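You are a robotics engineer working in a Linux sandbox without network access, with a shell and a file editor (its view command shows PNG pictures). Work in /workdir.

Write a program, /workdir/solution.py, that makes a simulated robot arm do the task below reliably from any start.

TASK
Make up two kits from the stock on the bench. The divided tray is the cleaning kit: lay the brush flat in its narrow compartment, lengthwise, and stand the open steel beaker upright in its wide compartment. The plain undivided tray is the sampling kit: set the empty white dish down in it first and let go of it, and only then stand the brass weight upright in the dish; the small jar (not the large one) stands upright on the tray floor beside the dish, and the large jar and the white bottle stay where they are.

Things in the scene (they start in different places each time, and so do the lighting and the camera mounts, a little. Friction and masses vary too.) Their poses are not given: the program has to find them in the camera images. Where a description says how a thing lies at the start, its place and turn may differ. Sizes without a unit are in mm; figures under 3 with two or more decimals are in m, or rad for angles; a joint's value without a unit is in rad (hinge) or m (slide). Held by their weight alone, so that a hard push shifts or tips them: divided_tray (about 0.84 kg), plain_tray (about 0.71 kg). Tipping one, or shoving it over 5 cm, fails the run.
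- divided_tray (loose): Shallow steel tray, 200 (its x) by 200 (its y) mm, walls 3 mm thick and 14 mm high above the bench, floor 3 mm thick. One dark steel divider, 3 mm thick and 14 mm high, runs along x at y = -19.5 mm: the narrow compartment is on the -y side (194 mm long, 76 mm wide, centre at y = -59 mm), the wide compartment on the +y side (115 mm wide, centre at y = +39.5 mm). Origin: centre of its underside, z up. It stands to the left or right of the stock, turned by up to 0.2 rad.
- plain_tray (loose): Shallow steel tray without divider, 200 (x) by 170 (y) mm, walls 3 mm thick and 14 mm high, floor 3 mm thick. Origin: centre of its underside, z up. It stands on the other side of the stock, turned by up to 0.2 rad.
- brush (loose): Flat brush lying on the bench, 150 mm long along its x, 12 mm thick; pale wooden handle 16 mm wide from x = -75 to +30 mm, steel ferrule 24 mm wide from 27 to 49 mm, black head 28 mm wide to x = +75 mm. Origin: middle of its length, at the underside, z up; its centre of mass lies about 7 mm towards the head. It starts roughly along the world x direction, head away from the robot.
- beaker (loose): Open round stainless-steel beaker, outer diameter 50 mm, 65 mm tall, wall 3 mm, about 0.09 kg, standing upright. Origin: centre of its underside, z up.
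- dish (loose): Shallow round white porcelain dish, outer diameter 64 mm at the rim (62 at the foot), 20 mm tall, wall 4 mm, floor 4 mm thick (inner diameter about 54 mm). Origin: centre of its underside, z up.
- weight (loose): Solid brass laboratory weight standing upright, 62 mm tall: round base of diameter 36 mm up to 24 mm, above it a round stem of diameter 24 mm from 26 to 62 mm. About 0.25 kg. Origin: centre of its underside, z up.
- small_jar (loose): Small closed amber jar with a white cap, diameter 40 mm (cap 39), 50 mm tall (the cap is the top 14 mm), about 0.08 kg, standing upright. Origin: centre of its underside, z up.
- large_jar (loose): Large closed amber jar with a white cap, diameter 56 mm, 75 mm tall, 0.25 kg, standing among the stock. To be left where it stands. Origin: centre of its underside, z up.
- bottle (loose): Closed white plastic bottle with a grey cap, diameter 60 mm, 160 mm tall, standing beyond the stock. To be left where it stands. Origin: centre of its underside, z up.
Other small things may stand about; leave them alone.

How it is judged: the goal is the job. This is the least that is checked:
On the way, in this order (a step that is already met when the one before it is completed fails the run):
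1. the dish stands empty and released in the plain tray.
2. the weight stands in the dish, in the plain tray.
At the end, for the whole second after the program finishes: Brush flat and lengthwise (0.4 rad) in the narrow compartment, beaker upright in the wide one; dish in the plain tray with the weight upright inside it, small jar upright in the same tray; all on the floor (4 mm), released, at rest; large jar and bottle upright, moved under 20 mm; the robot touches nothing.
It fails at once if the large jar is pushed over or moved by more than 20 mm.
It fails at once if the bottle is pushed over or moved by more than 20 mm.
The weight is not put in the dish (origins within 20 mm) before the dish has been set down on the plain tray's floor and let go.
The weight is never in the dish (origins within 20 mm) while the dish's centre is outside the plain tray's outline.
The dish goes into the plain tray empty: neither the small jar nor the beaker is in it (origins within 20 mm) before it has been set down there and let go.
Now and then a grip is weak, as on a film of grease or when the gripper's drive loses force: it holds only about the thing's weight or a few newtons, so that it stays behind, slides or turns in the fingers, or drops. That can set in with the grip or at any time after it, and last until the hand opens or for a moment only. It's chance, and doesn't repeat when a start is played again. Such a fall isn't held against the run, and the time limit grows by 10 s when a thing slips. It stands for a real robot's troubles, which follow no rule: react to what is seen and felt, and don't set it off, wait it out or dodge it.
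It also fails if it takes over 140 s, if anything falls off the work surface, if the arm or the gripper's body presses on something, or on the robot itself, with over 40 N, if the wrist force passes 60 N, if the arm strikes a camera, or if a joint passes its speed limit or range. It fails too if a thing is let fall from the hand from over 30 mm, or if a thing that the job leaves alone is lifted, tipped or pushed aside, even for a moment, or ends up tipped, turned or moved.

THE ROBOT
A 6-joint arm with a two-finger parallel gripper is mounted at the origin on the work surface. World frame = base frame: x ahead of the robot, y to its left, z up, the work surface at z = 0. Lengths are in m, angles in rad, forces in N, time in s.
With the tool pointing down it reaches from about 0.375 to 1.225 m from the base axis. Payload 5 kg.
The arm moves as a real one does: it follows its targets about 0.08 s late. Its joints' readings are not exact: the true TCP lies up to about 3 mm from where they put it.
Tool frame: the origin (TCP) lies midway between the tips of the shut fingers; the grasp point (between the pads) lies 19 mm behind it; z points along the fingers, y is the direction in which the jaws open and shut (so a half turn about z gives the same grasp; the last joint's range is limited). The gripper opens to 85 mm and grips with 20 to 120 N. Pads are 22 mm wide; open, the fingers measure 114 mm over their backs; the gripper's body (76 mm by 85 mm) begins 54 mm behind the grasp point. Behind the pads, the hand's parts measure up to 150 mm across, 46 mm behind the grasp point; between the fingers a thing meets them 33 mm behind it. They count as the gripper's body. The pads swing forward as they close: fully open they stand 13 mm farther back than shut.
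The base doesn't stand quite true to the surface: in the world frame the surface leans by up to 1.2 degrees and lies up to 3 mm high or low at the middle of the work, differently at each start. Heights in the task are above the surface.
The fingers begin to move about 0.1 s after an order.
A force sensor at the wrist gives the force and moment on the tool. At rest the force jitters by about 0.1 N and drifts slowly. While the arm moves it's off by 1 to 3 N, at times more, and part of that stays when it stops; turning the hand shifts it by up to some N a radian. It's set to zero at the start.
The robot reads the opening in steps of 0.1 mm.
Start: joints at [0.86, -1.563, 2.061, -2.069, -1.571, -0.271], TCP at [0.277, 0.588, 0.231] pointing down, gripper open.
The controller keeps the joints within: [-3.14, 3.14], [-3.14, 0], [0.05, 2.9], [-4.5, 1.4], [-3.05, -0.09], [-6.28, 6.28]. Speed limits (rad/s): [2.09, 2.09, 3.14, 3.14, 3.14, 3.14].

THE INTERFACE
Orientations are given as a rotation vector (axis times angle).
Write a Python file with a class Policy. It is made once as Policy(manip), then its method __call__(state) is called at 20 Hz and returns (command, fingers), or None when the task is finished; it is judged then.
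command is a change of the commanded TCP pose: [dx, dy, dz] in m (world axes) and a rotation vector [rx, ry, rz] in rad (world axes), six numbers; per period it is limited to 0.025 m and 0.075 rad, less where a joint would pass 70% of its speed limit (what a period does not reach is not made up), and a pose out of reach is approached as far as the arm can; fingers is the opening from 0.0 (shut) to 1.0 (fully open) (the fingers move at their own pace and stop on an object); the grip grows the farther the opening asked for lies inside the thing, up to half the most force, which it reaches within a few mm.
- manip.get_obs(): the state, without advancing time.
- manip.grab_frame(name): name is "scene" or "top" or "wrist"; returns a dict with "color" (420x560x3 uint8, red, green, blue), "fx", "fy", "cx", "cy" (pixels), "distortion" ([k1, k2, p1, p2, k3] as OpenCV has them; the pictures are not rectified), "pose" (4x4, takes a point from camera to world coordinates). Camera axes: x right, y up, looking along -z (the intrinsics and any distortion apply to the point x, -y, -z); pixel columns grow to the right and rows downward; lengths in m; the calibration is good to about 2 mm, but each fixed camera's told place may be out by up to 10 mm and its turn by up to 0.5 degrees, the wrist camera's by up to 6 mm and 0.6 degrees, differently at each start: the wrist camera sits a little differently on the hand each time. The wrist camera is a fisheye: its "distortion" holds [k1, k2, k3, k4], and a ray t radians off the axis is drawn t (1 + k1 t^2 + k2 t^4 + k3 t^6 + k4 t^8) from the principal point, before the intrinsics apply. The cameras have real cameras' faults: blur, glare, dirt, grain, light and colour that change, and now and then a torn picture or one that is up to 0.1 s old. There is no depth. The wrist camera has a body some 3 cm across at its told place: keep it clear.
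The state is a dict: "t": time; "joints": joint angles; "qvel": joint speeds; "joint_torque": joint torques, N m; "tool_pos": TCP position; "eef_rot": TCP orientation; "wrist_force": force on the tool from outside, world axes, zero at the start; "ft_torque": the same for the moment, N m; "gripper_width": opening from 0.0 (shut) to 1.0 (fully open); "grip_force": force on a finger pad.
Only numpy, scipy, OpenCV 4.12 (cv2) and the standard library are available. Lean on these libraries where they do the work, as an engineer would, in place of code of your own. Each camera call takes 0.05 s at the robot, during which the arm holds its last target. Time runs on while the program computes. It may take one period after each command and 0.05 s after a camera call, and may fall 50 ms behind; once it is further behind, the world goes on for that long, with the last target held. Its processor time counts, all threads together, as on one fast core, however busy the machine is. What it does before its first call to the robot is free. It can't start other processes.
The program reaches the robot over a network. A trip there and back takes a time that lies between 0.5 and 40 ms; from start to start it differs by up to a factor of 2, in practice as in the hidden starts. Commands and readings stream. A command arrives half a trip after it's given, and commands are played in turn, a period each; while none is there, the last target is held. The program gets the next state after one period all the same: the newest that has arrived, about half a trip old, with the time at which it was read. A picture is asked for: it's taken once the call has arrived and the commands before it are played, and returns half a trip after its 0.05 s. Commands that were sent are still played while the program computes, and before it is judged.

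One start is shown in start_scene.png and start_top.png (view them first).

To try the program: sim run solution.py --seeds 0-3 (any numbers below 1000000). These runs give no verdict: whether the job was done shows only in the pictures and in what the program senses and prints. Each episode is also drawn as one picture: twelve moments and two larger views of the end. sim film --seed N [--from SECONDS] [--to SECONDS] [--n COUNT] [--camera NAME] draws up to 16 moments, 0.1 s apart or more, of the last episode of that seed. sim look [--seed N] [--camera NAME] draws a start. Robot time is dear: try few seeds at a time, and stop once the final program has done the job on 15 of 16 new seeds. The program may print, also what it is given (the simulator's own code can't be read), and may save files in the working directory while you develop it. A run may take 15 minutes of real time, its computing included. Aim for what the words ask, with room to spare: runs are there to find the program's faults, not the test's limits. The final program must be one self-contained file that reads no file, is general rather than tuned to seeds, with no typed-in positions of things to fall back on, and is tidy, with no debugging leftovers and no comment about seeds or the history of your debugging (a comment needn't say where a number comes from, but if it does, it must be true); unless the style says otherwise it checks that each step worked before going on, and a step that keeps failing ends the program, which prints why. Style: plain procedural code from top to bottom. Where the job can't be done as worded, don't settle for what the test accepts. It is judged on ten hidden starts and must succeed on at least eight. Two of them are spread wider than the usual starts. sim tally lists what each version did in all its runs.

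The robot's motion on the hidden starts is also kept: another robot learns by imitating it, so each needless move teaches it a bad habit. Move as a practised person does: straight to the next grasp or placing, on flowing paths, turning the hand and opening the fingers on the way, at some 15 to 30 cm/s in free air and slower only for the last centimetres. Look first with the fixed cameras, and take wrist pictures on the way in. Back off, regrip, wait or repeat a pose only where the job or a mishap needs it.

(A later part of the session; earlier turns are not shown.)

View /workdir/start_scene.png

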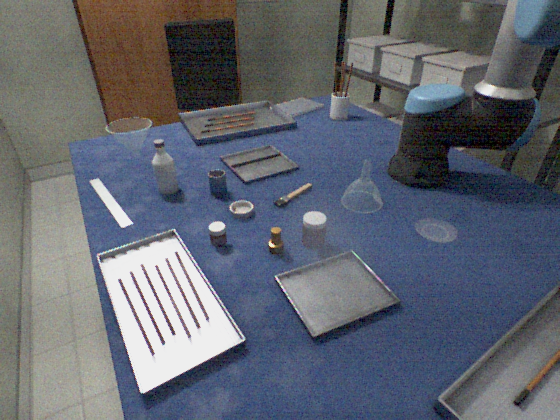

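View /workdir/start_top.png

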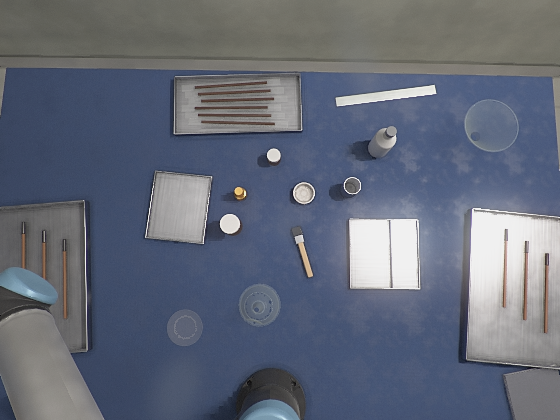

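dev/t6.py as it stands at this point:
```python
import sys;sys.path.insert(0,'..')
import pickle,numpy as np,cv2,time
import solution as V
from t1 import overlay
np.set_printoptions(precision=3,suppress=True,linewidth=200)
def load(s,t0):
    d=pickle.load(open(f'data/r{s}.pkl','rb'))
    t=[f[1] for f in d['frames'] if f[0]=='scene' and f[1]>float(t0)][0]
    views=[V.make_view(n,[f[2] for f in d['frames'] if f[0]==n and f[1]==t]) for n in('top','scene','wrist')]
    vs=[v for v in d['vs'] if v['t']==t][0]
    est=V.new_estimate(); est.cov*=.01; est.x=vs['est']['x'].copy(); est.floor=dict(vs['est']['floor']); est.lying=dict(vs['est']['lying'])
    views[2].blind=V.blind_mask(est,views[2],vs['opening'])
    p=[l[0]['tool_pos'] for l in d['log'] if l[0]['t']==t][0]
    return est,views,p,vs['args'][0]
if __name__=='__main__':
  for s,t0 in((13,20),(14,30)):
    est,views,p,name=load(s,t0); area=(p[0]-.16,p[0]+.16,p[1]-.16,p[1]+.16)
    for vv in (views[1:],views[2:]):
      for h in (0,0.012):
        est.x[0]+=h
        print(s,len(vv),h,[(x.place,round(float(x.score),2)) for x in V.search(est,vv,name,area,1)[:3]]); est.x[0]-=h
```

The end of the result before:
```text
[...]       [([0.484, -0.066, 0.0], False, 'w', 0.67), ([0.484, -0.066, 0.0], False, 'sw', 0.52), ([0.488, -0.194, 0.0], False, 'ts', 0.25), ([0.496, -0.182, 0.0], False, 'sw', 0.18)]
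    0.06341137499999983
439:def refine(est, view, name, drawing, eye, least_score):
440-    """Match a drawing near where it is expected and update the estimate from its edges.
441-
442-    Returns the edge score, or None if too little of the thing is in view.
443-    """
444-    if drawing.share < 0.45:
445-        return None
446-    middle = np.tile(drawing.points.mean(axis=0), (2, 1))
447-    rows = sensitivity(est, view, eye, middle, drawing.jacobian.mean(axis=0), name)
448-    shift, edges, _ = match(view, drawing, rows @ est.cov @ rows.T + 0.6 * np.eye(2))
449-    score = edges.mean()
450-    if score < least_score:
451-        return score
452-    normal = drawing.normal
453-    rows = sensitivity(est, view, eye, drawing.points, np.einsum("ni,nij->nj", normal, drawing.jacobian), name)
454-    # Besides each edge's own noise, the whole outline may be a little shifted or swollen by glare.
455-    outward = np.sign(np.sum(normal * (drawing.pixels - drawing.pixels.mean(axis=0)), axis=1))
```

```bash
cd /workdir && md5sum solution.py && sim run solution.py --seeds 100-103
```

```text
68c3e060932b6dd675953d71e3235aac  solution.py
seed 100: ran (37.33 s, 0.71 s of it while the program computed)
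  peaks (forces smoothed over 0.04 s; joint_speed as a share of its limit): {'wrist_N': 21.8, 'joint_speed': 0.25}
  printed:
    both kits are made up
seed 101: ran (39.15 s, 0.65 s of it while the program computed)
  peaks (forces smoothed over 0.04 s; joint_speed as a share of its limit): {'wrist_N': 19.67, 'joint_speed': 0.36}
  printed:
    beaker: the grip is weak, taking it afresh
    both kits are made up
seed 102: ran (37.57 s, 0.68 s of it while the program computed)
  peaks (forces smoothed over 0.04 s; joint_speed as a share of its limit): {'wrist_N': 19.02, 'joint_speed': 0.31}
  printed:
    both kits are made up
seed 103: ran (38.63 s, 0.67 s of it while the program computed)
  peaks (forces smoothed over 0.04 s; joint_speed as a share of its limit): {'wrist_N': 16.4, 'joint_speed': 0.34}
  printed:
    brush: the grip is weak, taking it afresh
    both kits are made up
seed 100 drawn, picture: /workdir/pics/film_127_100.png
seed 101 drawn, picture: /workdir/pics/film_127_101.png
seed 102 drawn, picture: /workdir/pics/film_127_102.png
seed 103 drawn, picture: /workdir/pics/film_127_103.png
4 run
```

```bash
cd /workdir && cat > dev/ends.py <<'EOF'
import sys,glob,cv2,numpy as np
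ims=[]
for s in sys.argv[1:]:
    f=sorted(glob.glob(f'/workdir/pics/film_*_{s}.png'),key=lambda p:int(p.split('_')[-2]))[-1]
    im=cv2.imread(f)
    left=np.vstack([im[0:225,0:300],im[450:675,900:1200]])
    row=np.hstack([left,im[675:1125]]); cv2.putText(row,s,(5,40),0,.8,(0,0,255),2); ims.append(row)
cv2.imwrite('/workdir/dev/a.png',np.vstack(ims))
EOF
python3 dev/ends.py 100 101 102 103
```

View /workdir/dev/a.png

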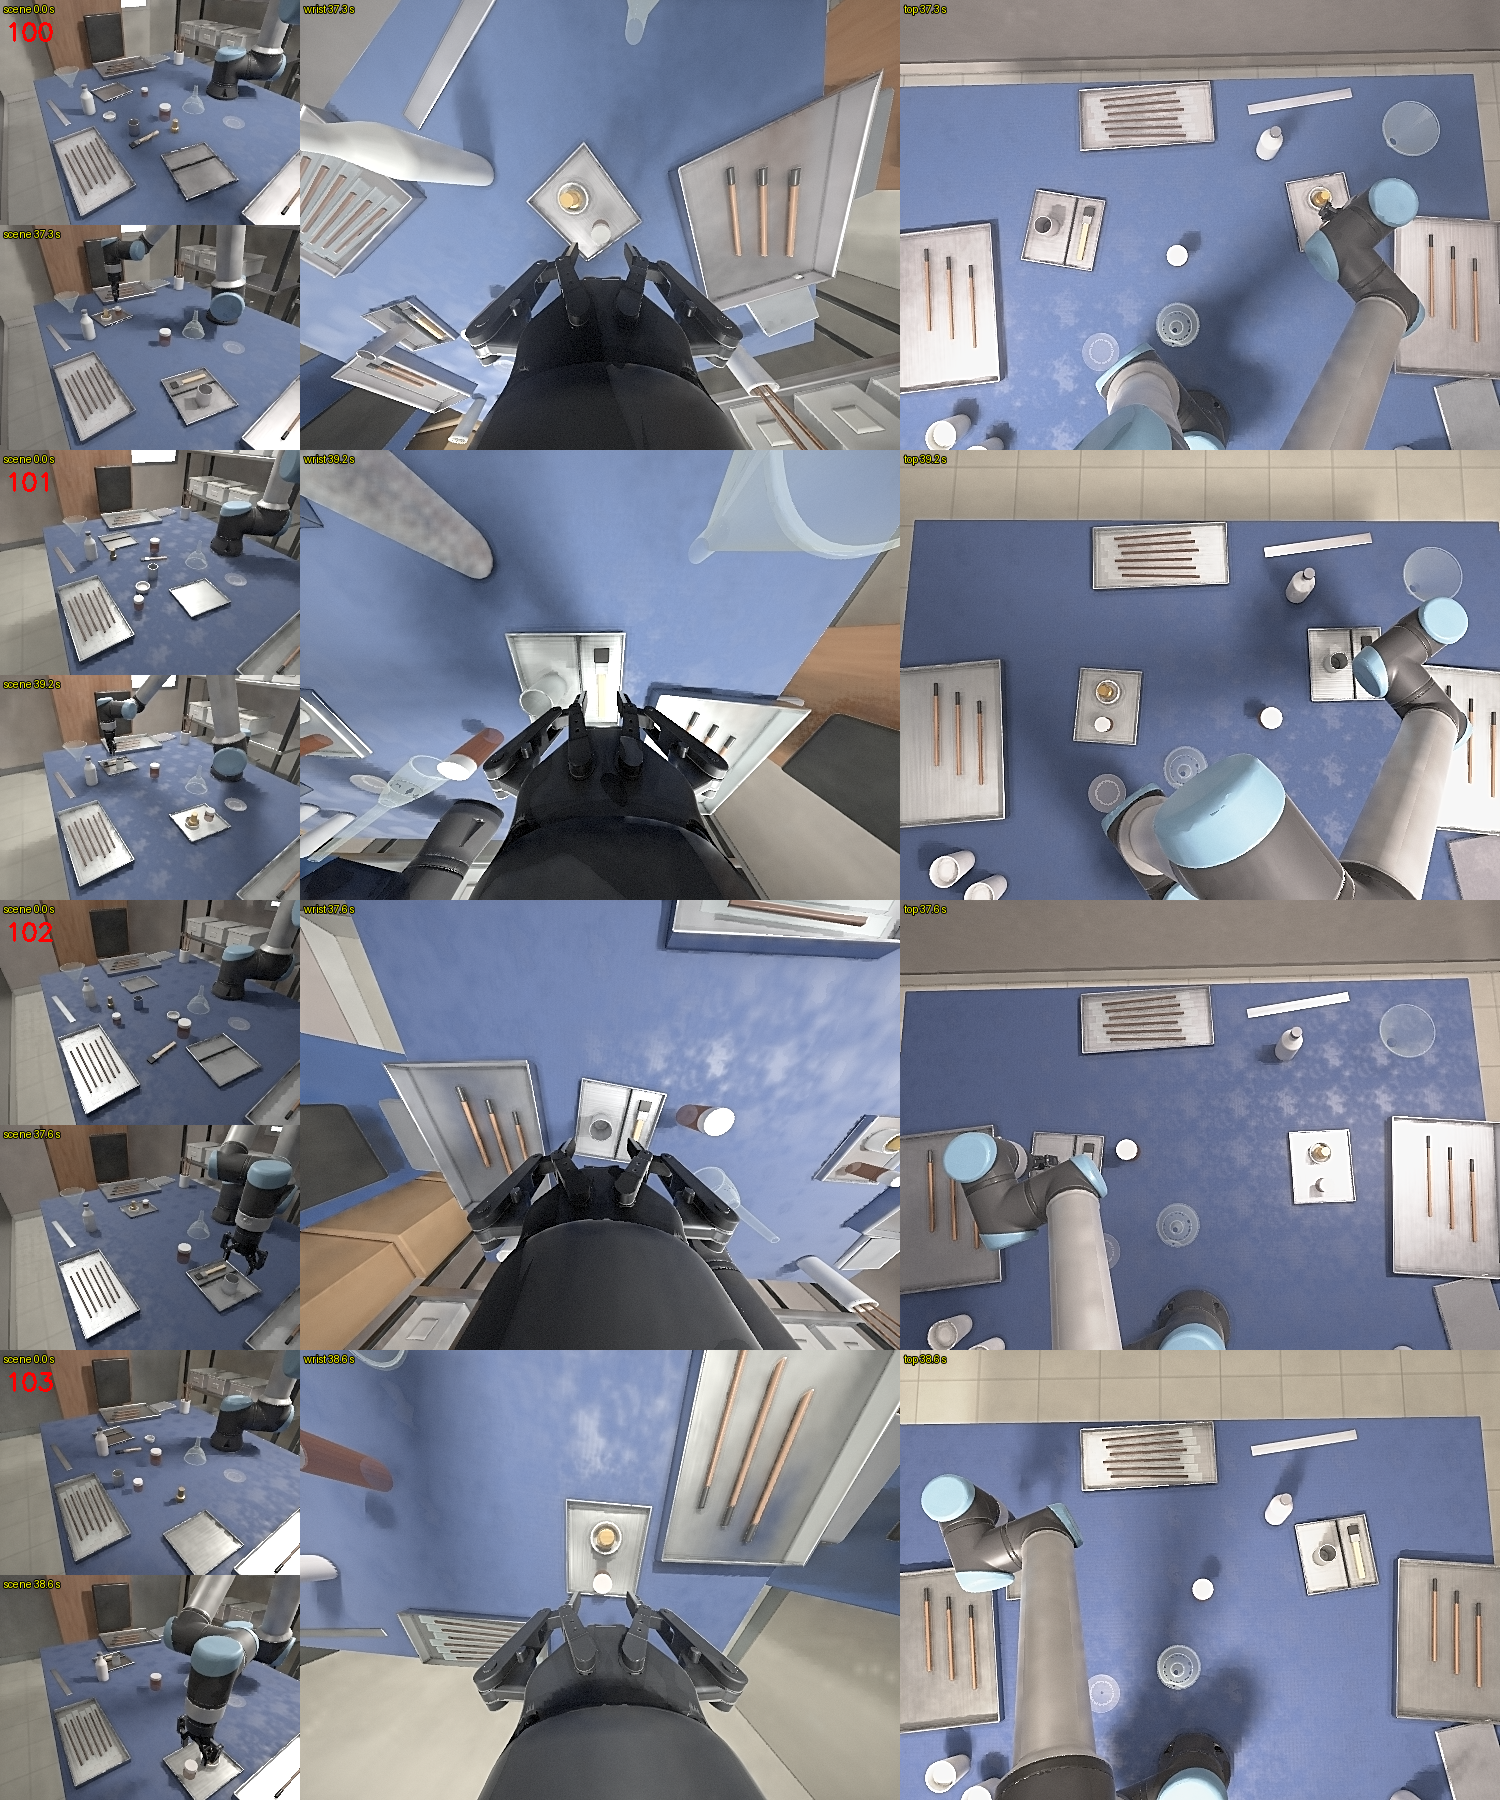

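```bash
cd /workdir && sim run solution.py --seeds 104-107 | grep -v drawn; python3 dev/ends.py 104 105 106 107
```

View /workdir/dev/a.png

```text
seed 104: ran (34.73 s, 0.68 s of it while the program computed)
  peaks (forces smoothed over 0.04 s; joint_speed as a share of its limit): {'wrist_N': 19.07, 'joint_speed': 0.47}
  printed:
    both kits are made up
seed 105: ran (39.38 s, 0.65 s of it while the program computed)
  peaks (forces smoothed over 0.04 s; joint_speed as a share of its limit): {'wrist_N': 17.27, 'joint_speed': 0.3}
  printed:
    weight: the grip is weak, taking it afresh
    both kits are made up
seed 106: ran (38.31 s, 0.66 s of it while the program computed)
  peaks (forces smoothed over 0.04 s; joint_speed as a share of its limit): {'wrist_N': 18.43, 'joint_speed': 0.37}
  printed:
    brush: the grip is weak, taking it afresh
    both kits are made up
seed 107: ran (39.92 s, 0.68 s of it while the program computed)
  peaks (forces smoothed over 0.04 s; joint_speed as a share of its limit): {'wrist_N': 22.59, 'joint_speed': 0.38}
  printed:
    both kits are made up
4 run
```

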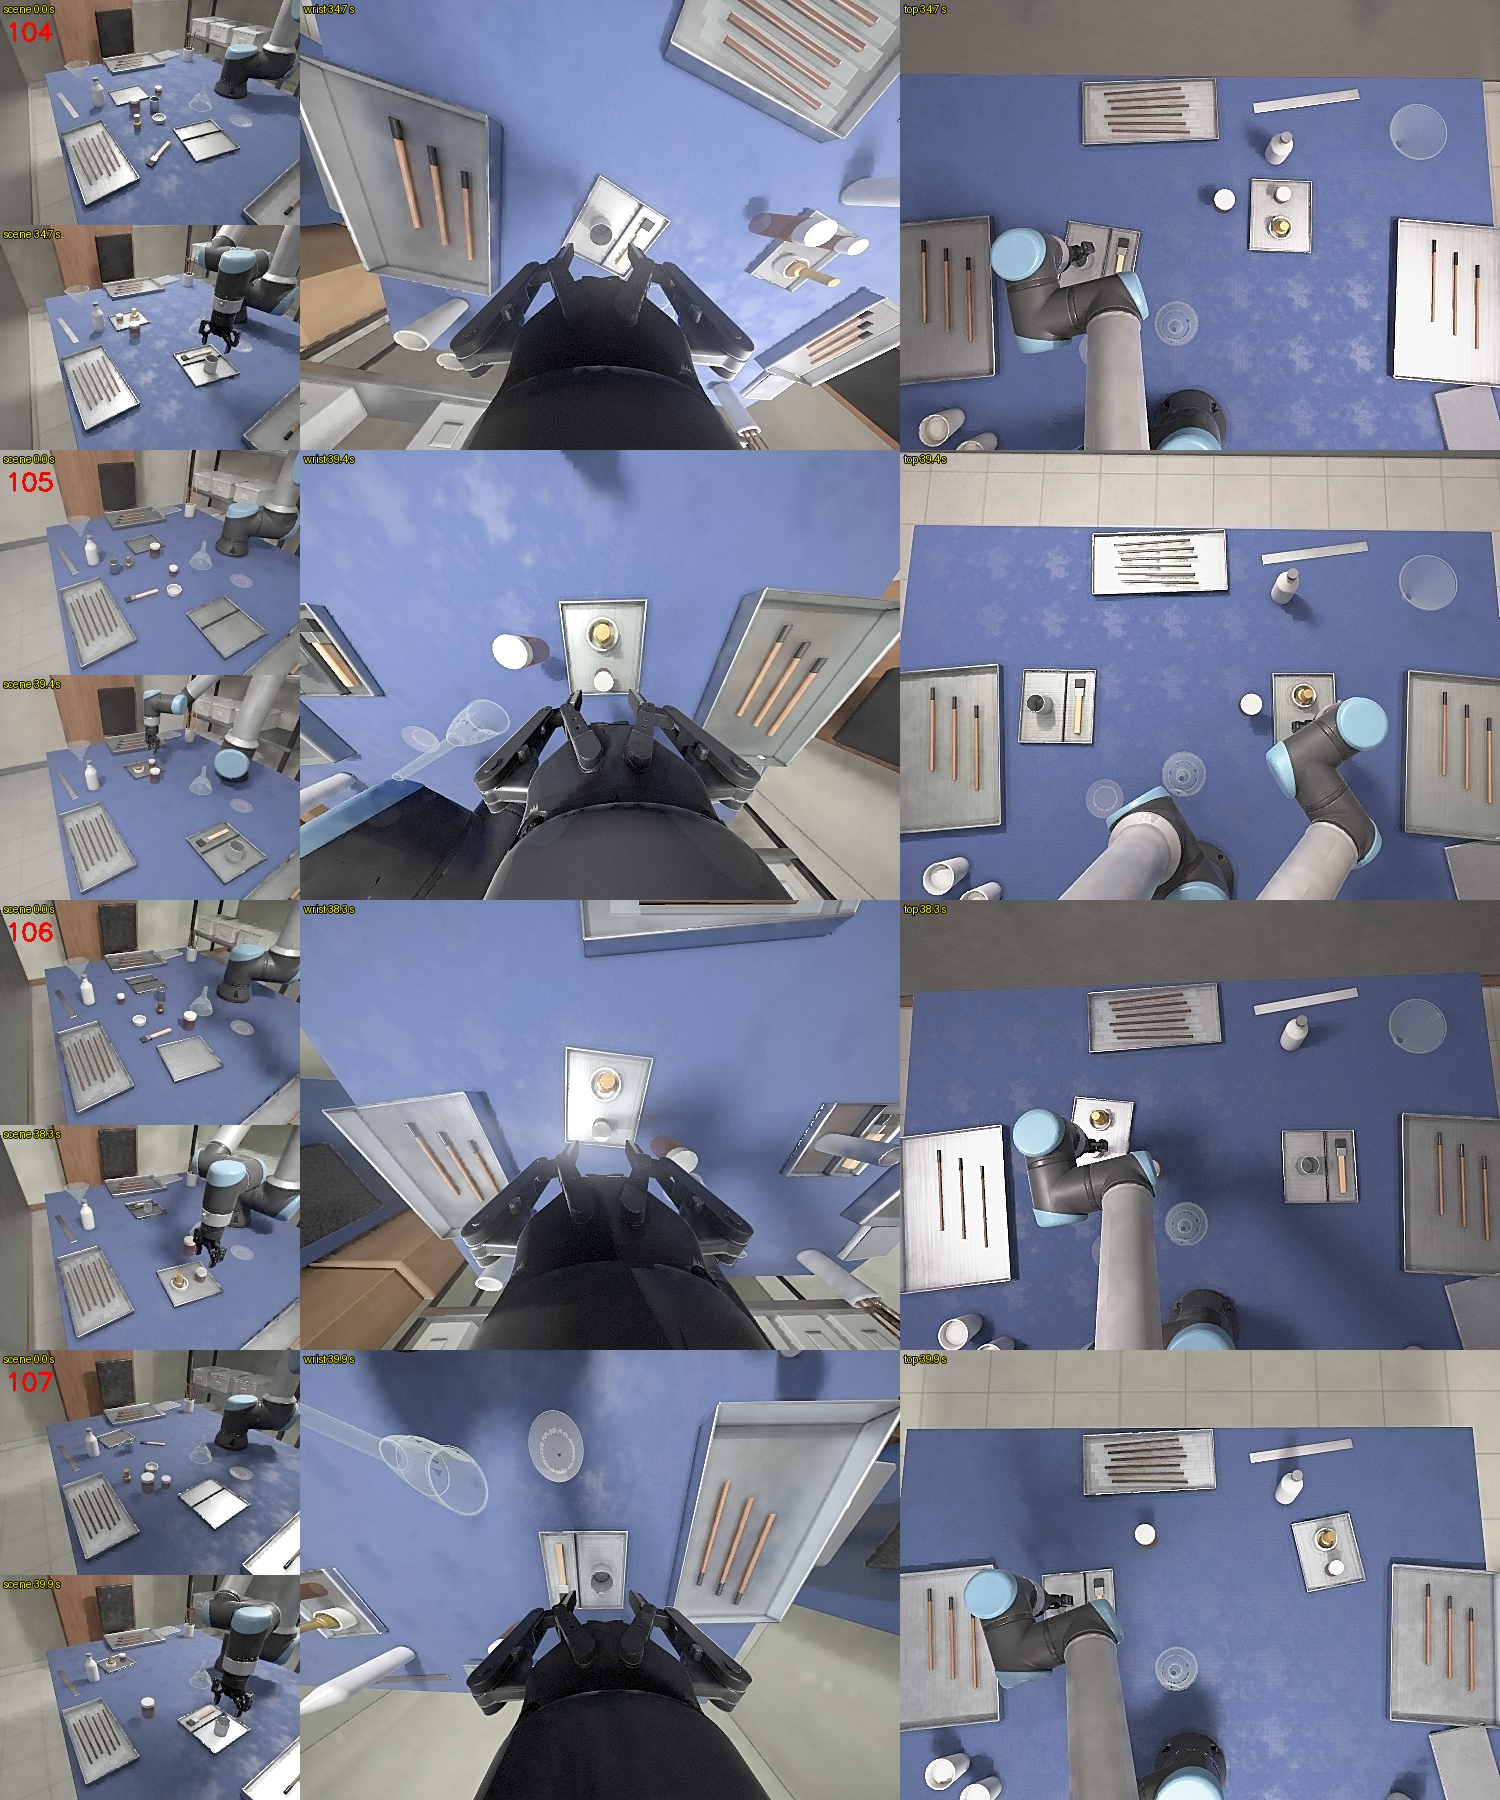

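```bash
cd /workdir && sim run solution.py --seeds 108-111 | grep -v drawn; python3 dev/ends.py 108 109 110 111; python3 - <<'EOF'
import pickle,numpy as np
for s in (30,31,32,33,34,35):
    d=pickle.load(open(f'/workdir/dev/data/r{s}.pkl','rb'))
    print([(n,np.round(np.array(f['pose'])[:3,3],2).tolist()) for n,t,f in d['frames'][0:4:3]])
EOF
```

View /workdir/dev/a.png

```text
seed 108: ran (38.15 s, 0.74 s of it while the program computed)
  peaks (forces smoothed over 0.04 s; joint_speed as a share of its limit): {'wrist_N': 20.57, 'joint_speed': 0.28}
  printed:
    both kits are made up
seed 109: ran (42.1 s, 0.72 s of it while the program computed)
  peaks (forces smoothed over 0.04 s; joint_speed as a share of its limit): {'wrist_N': 21.14, 'joint_speed': 0.55}
  printed:
    both kits are made up
seed 110: ran (40.93 s, 0.71 s of it while the program computed)
  peaks (forces smoothed over 0.04 s; joint_speed as a share of its limit): {'wrist_N': 17.52, 'joint_speed': 0.29}
  printed:
    weight: the grip is weak, taking it afresh
    brush: the grip is weak, taking it afresh
    both kits are made up
seed 111: ran (37.91 s, 0.7 s of it while the program computed)
  peaks (forces smoothed over 0.04 s; joint_speed as a share of its limit): {'wrist_N': 16.65, 'joint_speed': 0.34}
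  printed:
    both kits are made up
4 run
[('top', [0.36, -0.02, 1.16]), ('scene', [0.88, 0.66, 0.56])]
[('top', [0.35, -0.0, 1.19]), ('scene', [0.89, 0.65, 0.59])]
[('top', [0.38, -0.01, 1.18]), ('scene', [0.92, 0.66, 0.58])]
[('top', [0.41, -0.01, 1.17]), ('scene', [0.91, 0.68, 0.57])]
[('top', [0.37, -0.0, 1.19]), ('scene', [0.89, 0.68, 0.59])]
[('top', [0.39, -0.03, 1.17]), ('scene', [0.91, 0.65, 0.58])]
```

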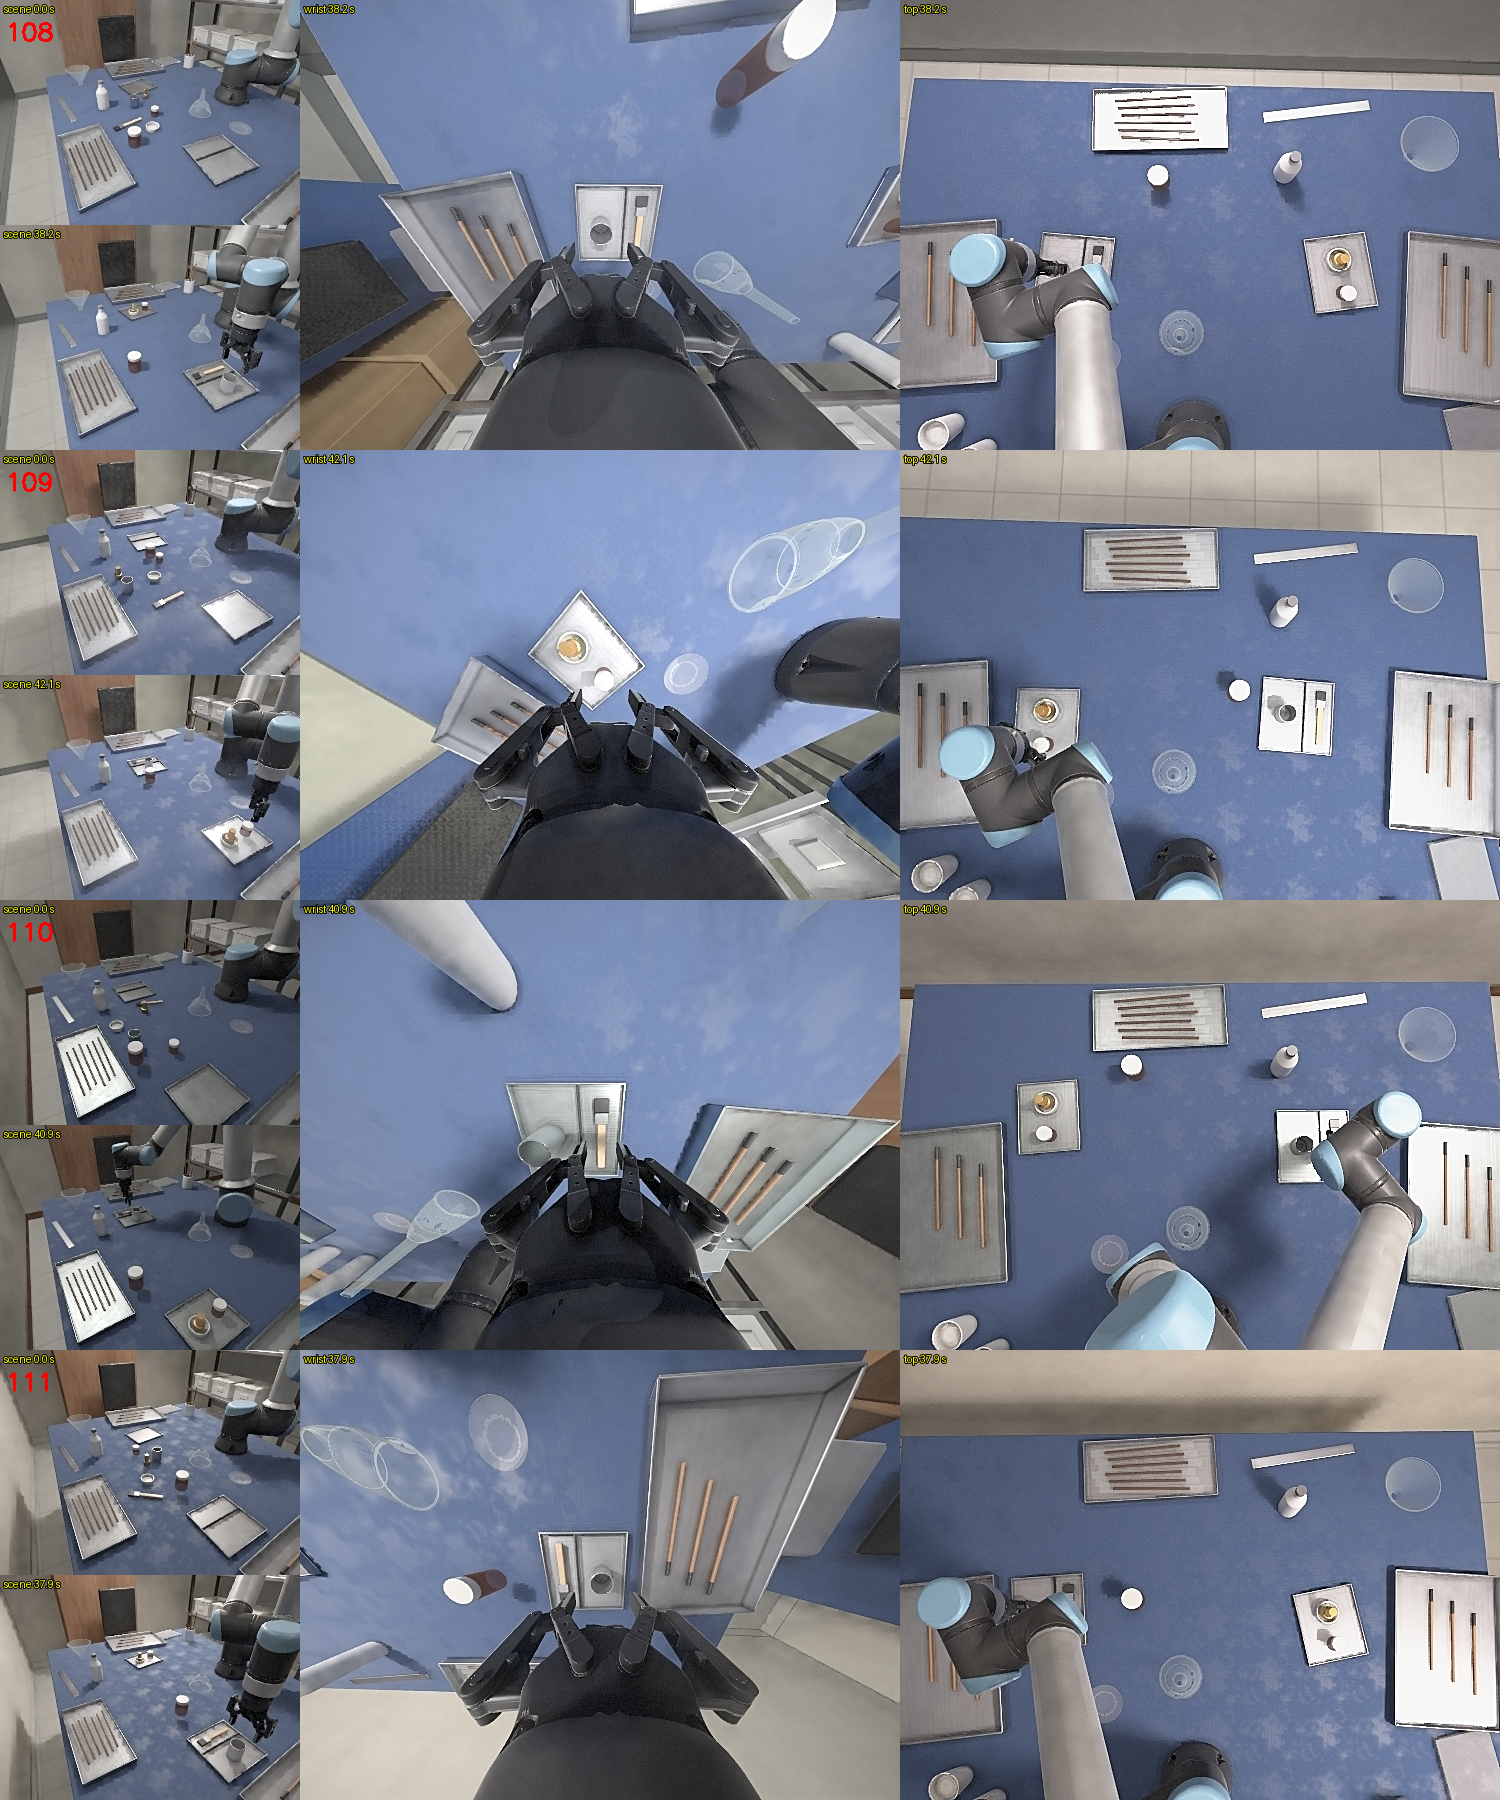

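```bash
cd /workdir && sim run solution.py --seeds 112-115 | grep -v drawn; python3 dev/ends.py 112 113 114 115; sim tally | tail -5; md5sum solution.py; grep -n "print(\|open(\|seed" solution.py
```

View /workdir/dev/a.png

```text
seed 112: ran (40.27 s, 0.81 s of it while the program computed)
  peaks (forces smoothed over 0.04 s; joint_speed as a share of its limit): {'wrist_N': 23.79, 'joint_speed': 0.31}
  printed:
    both kits are made up
seed 113: ran (37.48 s, 0.7 s of it while the program computed)
  peaks (forces smoothed over 0.04 s; joint_speed as a share of its limit): {'wrist_N': 20.0, 'joint_speed': 0.29}
  printed:
    both kits are made up
seed 114: ran (38.81 s, 0.76 s of it while the program computed)
  peaks (forces smoothed over 0.04 s; joint_speed as a share of its limit): {'wrist_N': 20.54, 'joint_speed': 0.32}
  printed:
    small_jar: the grip is weak, taking it afresh
    both kits are made up
seed 115: ran (41.01 s, 0.75 s of it while the program computed)
  peaks (forces smoothed over 0.04 s; joint_speed as a share of its limit): {'wrist_N': 15.4, 'joint_speed': 0.29}
  printed:
    small_jar: the grip is weak, taking it afresh
    both kits are made up
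4 run
version 13, dev/run.py: 2 runs, on seeds 17,19; peak wrist force 20 N, highest fall 7 mm, largest shift of a thing to be left alone 8 mm
version 14, dev/run.py: 2 runs, on seeds 17,19; peak wrist force 17 N, highest fall 12 mm, largest shift of a thing to be left alone 0 mm
version 15, dev/run.py: 4 runs, on seeds 30-33; peak wrist force 21 N, highest fall 0 mm, largest shift of a thing to be left alone 0 mm
version 16, dev/run.py: 2 runs, on seeds 34-35; peak wrist force 25 N, highest fall 42 mm, largest shift of a thing to be left alone 0 mm
version 17, solution.py as it stands: 16 runs, on seeds 100-115; peak wrist force 24 N, highest fall 0 mm, largest shift of a thing to be left alone 0 mm
68c3e060932b6dd675953d71e3235aac  solution.py
1228:        print(f"{name}: the grip is weak, taking it afresh")
1270:            print(f"{name}: it has shifted in the fingers")
1276:        print(f"{name}: it touched {1000 * above:.0f} mm early")
1407:            print(f"{name}: {mishap}")
1410:    print("both kits are made up")
1430:            print(f"giving up: {reason}")
```

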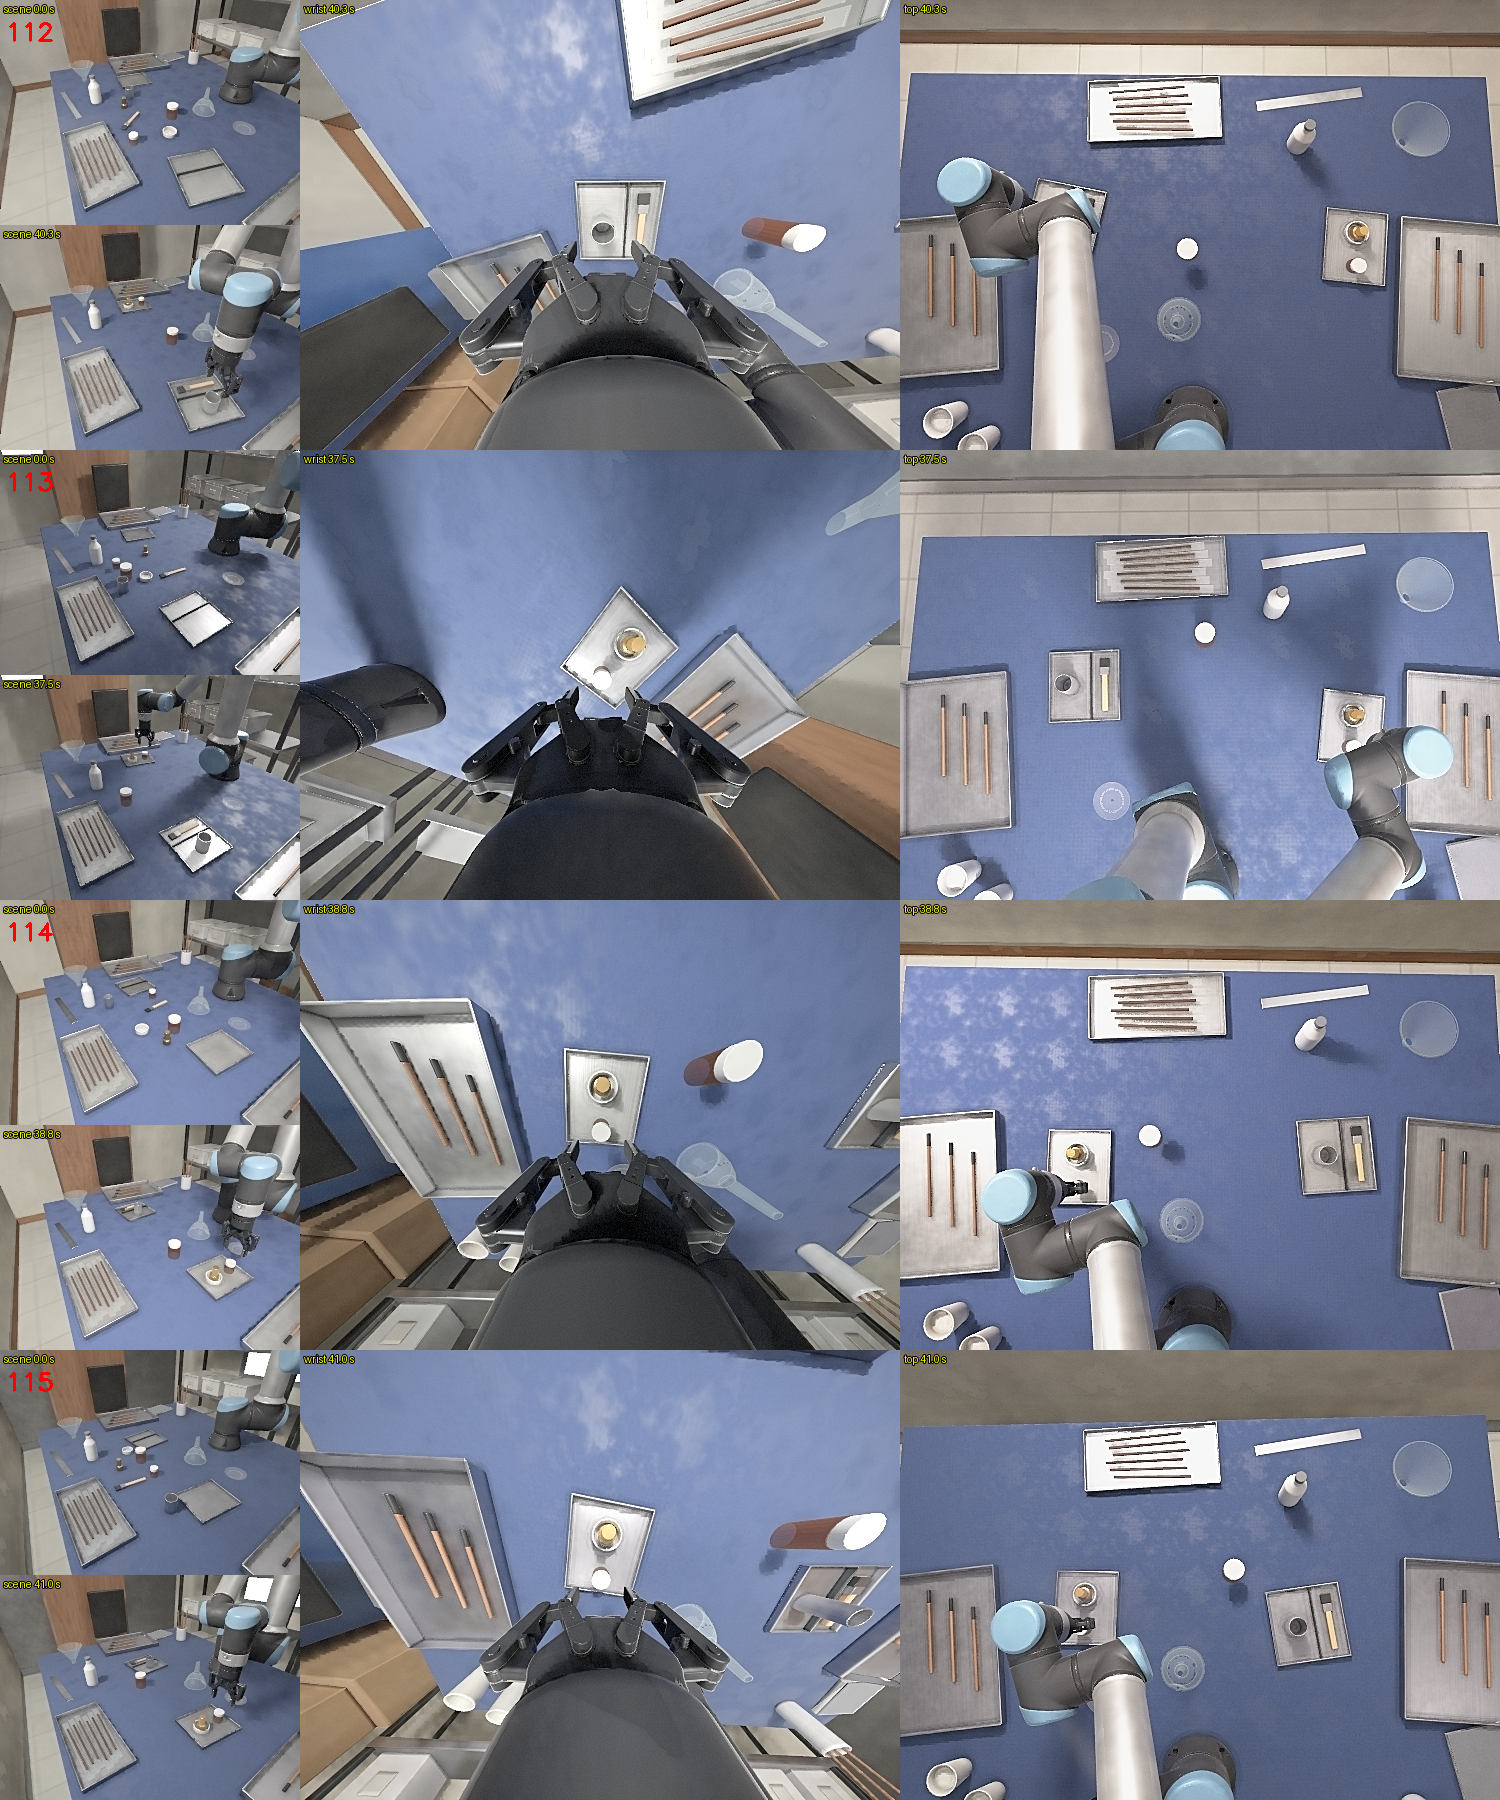

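```bash
cd /workdir/dev && cat > t12.py <<'EOF'
from t6 import *
from types import SimpleNamespace as N
from scipy.spatial.transform import Rotation as R
for a in sys.argv[1:]:
    s,t0=a.split(':'); est,views,p,name=load(s,t0)
    d=pickle.load(open(f'data/r{s}.pkl','rb'))
    t=[f[1] for f in d['frames'] if f[0]=='scene' and f[1]>float(t0)][0]
    fr={n:f for n,tt,f in d['frames'] if tt==t}
    l=[l for l in d['log'] if l[0]['t']==t][0]; st=l[0]
    bot=V.Policy(N(grab_frame=lambda n:fr[n])).bot
    bot.est,bot.state,bot.last_state,bot.stance=est,st,st,l[3].copy()
    bot.clutter=V.find_clutter(est,[V.make_view(n,[f[2] for f in d['frames'][:6] if f[0]==n]) for n in('top','scene')])[:0]
    bot.sent_position,bot.sent_turn=np.array(st['tool_pos']),R.from_rotvec(st['eef_rot'])
    before={n:est.x[V.PLACE[n]].copy() for n in V.GRIP_WIDTH}
    n=sum(1 for _ in V.recover(bot,name))
    print(a,name,est.x[V.PLACE[name]],est.lying[name],'others moved',{k:(round(1000*float(np.linalg.norm((est.x[V.PLACE[k]]-before[k])[:2]))),est.lying[k]) for k in before if k!=name}, V.still_there(est,views,name))
EOF
python3 t12.py 35:40 35:6 34:8 34:36 14:31 16:20 19:38; md5sum ../solution.py
```

```text
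35:40 brush [ 0.399 -0.309  0.157] False others moved {'dish': (0, False), 'weight': (0, False), 'small_jar': (0, False), 'beaker': (2, False)} True
35:6 beaker [0.564 0.045 0.   ] False others moved {'dish': (0, False), 'weight': (0, False), 'small_jar': (0, False), 'brush': (0, False)} True
34:8 brush [0.555 0.223 0.147] False others moved {'dish': (0, False), 'weight': (0, False), 'small_jar': (0, False), 'beaker': (0, False)} True
34:36 small_jar [ 0.517 -0.148  0.   ] False others moved {'dish': (0, False), 'weight': (0, False), 'beaker': (0, False), 'brush': (0, False)} True
14:31 brush [ 0.55  -0.273 -0.062] False others moved {'dish': (0, False), 'weight': (0, False), 'small_jar': (0, False), 'beaker': (0, False)} True
16:20 dish [ 0.483 -0.065  0.   ] False others moved {'weight': (1, False), 'small_jar': (1, False), 'beaker': (0, False), 'brush': (0, False)} True
19:38 weight [ 0.596 -0.139 -1.733] True others moved {'dish': (0, False), 'small_jar': (0, False), 'beaker': (0, False), 'brush': (0, False)} True
68c3e060932b6dd675953d71e3235aac  ../solution.py
```

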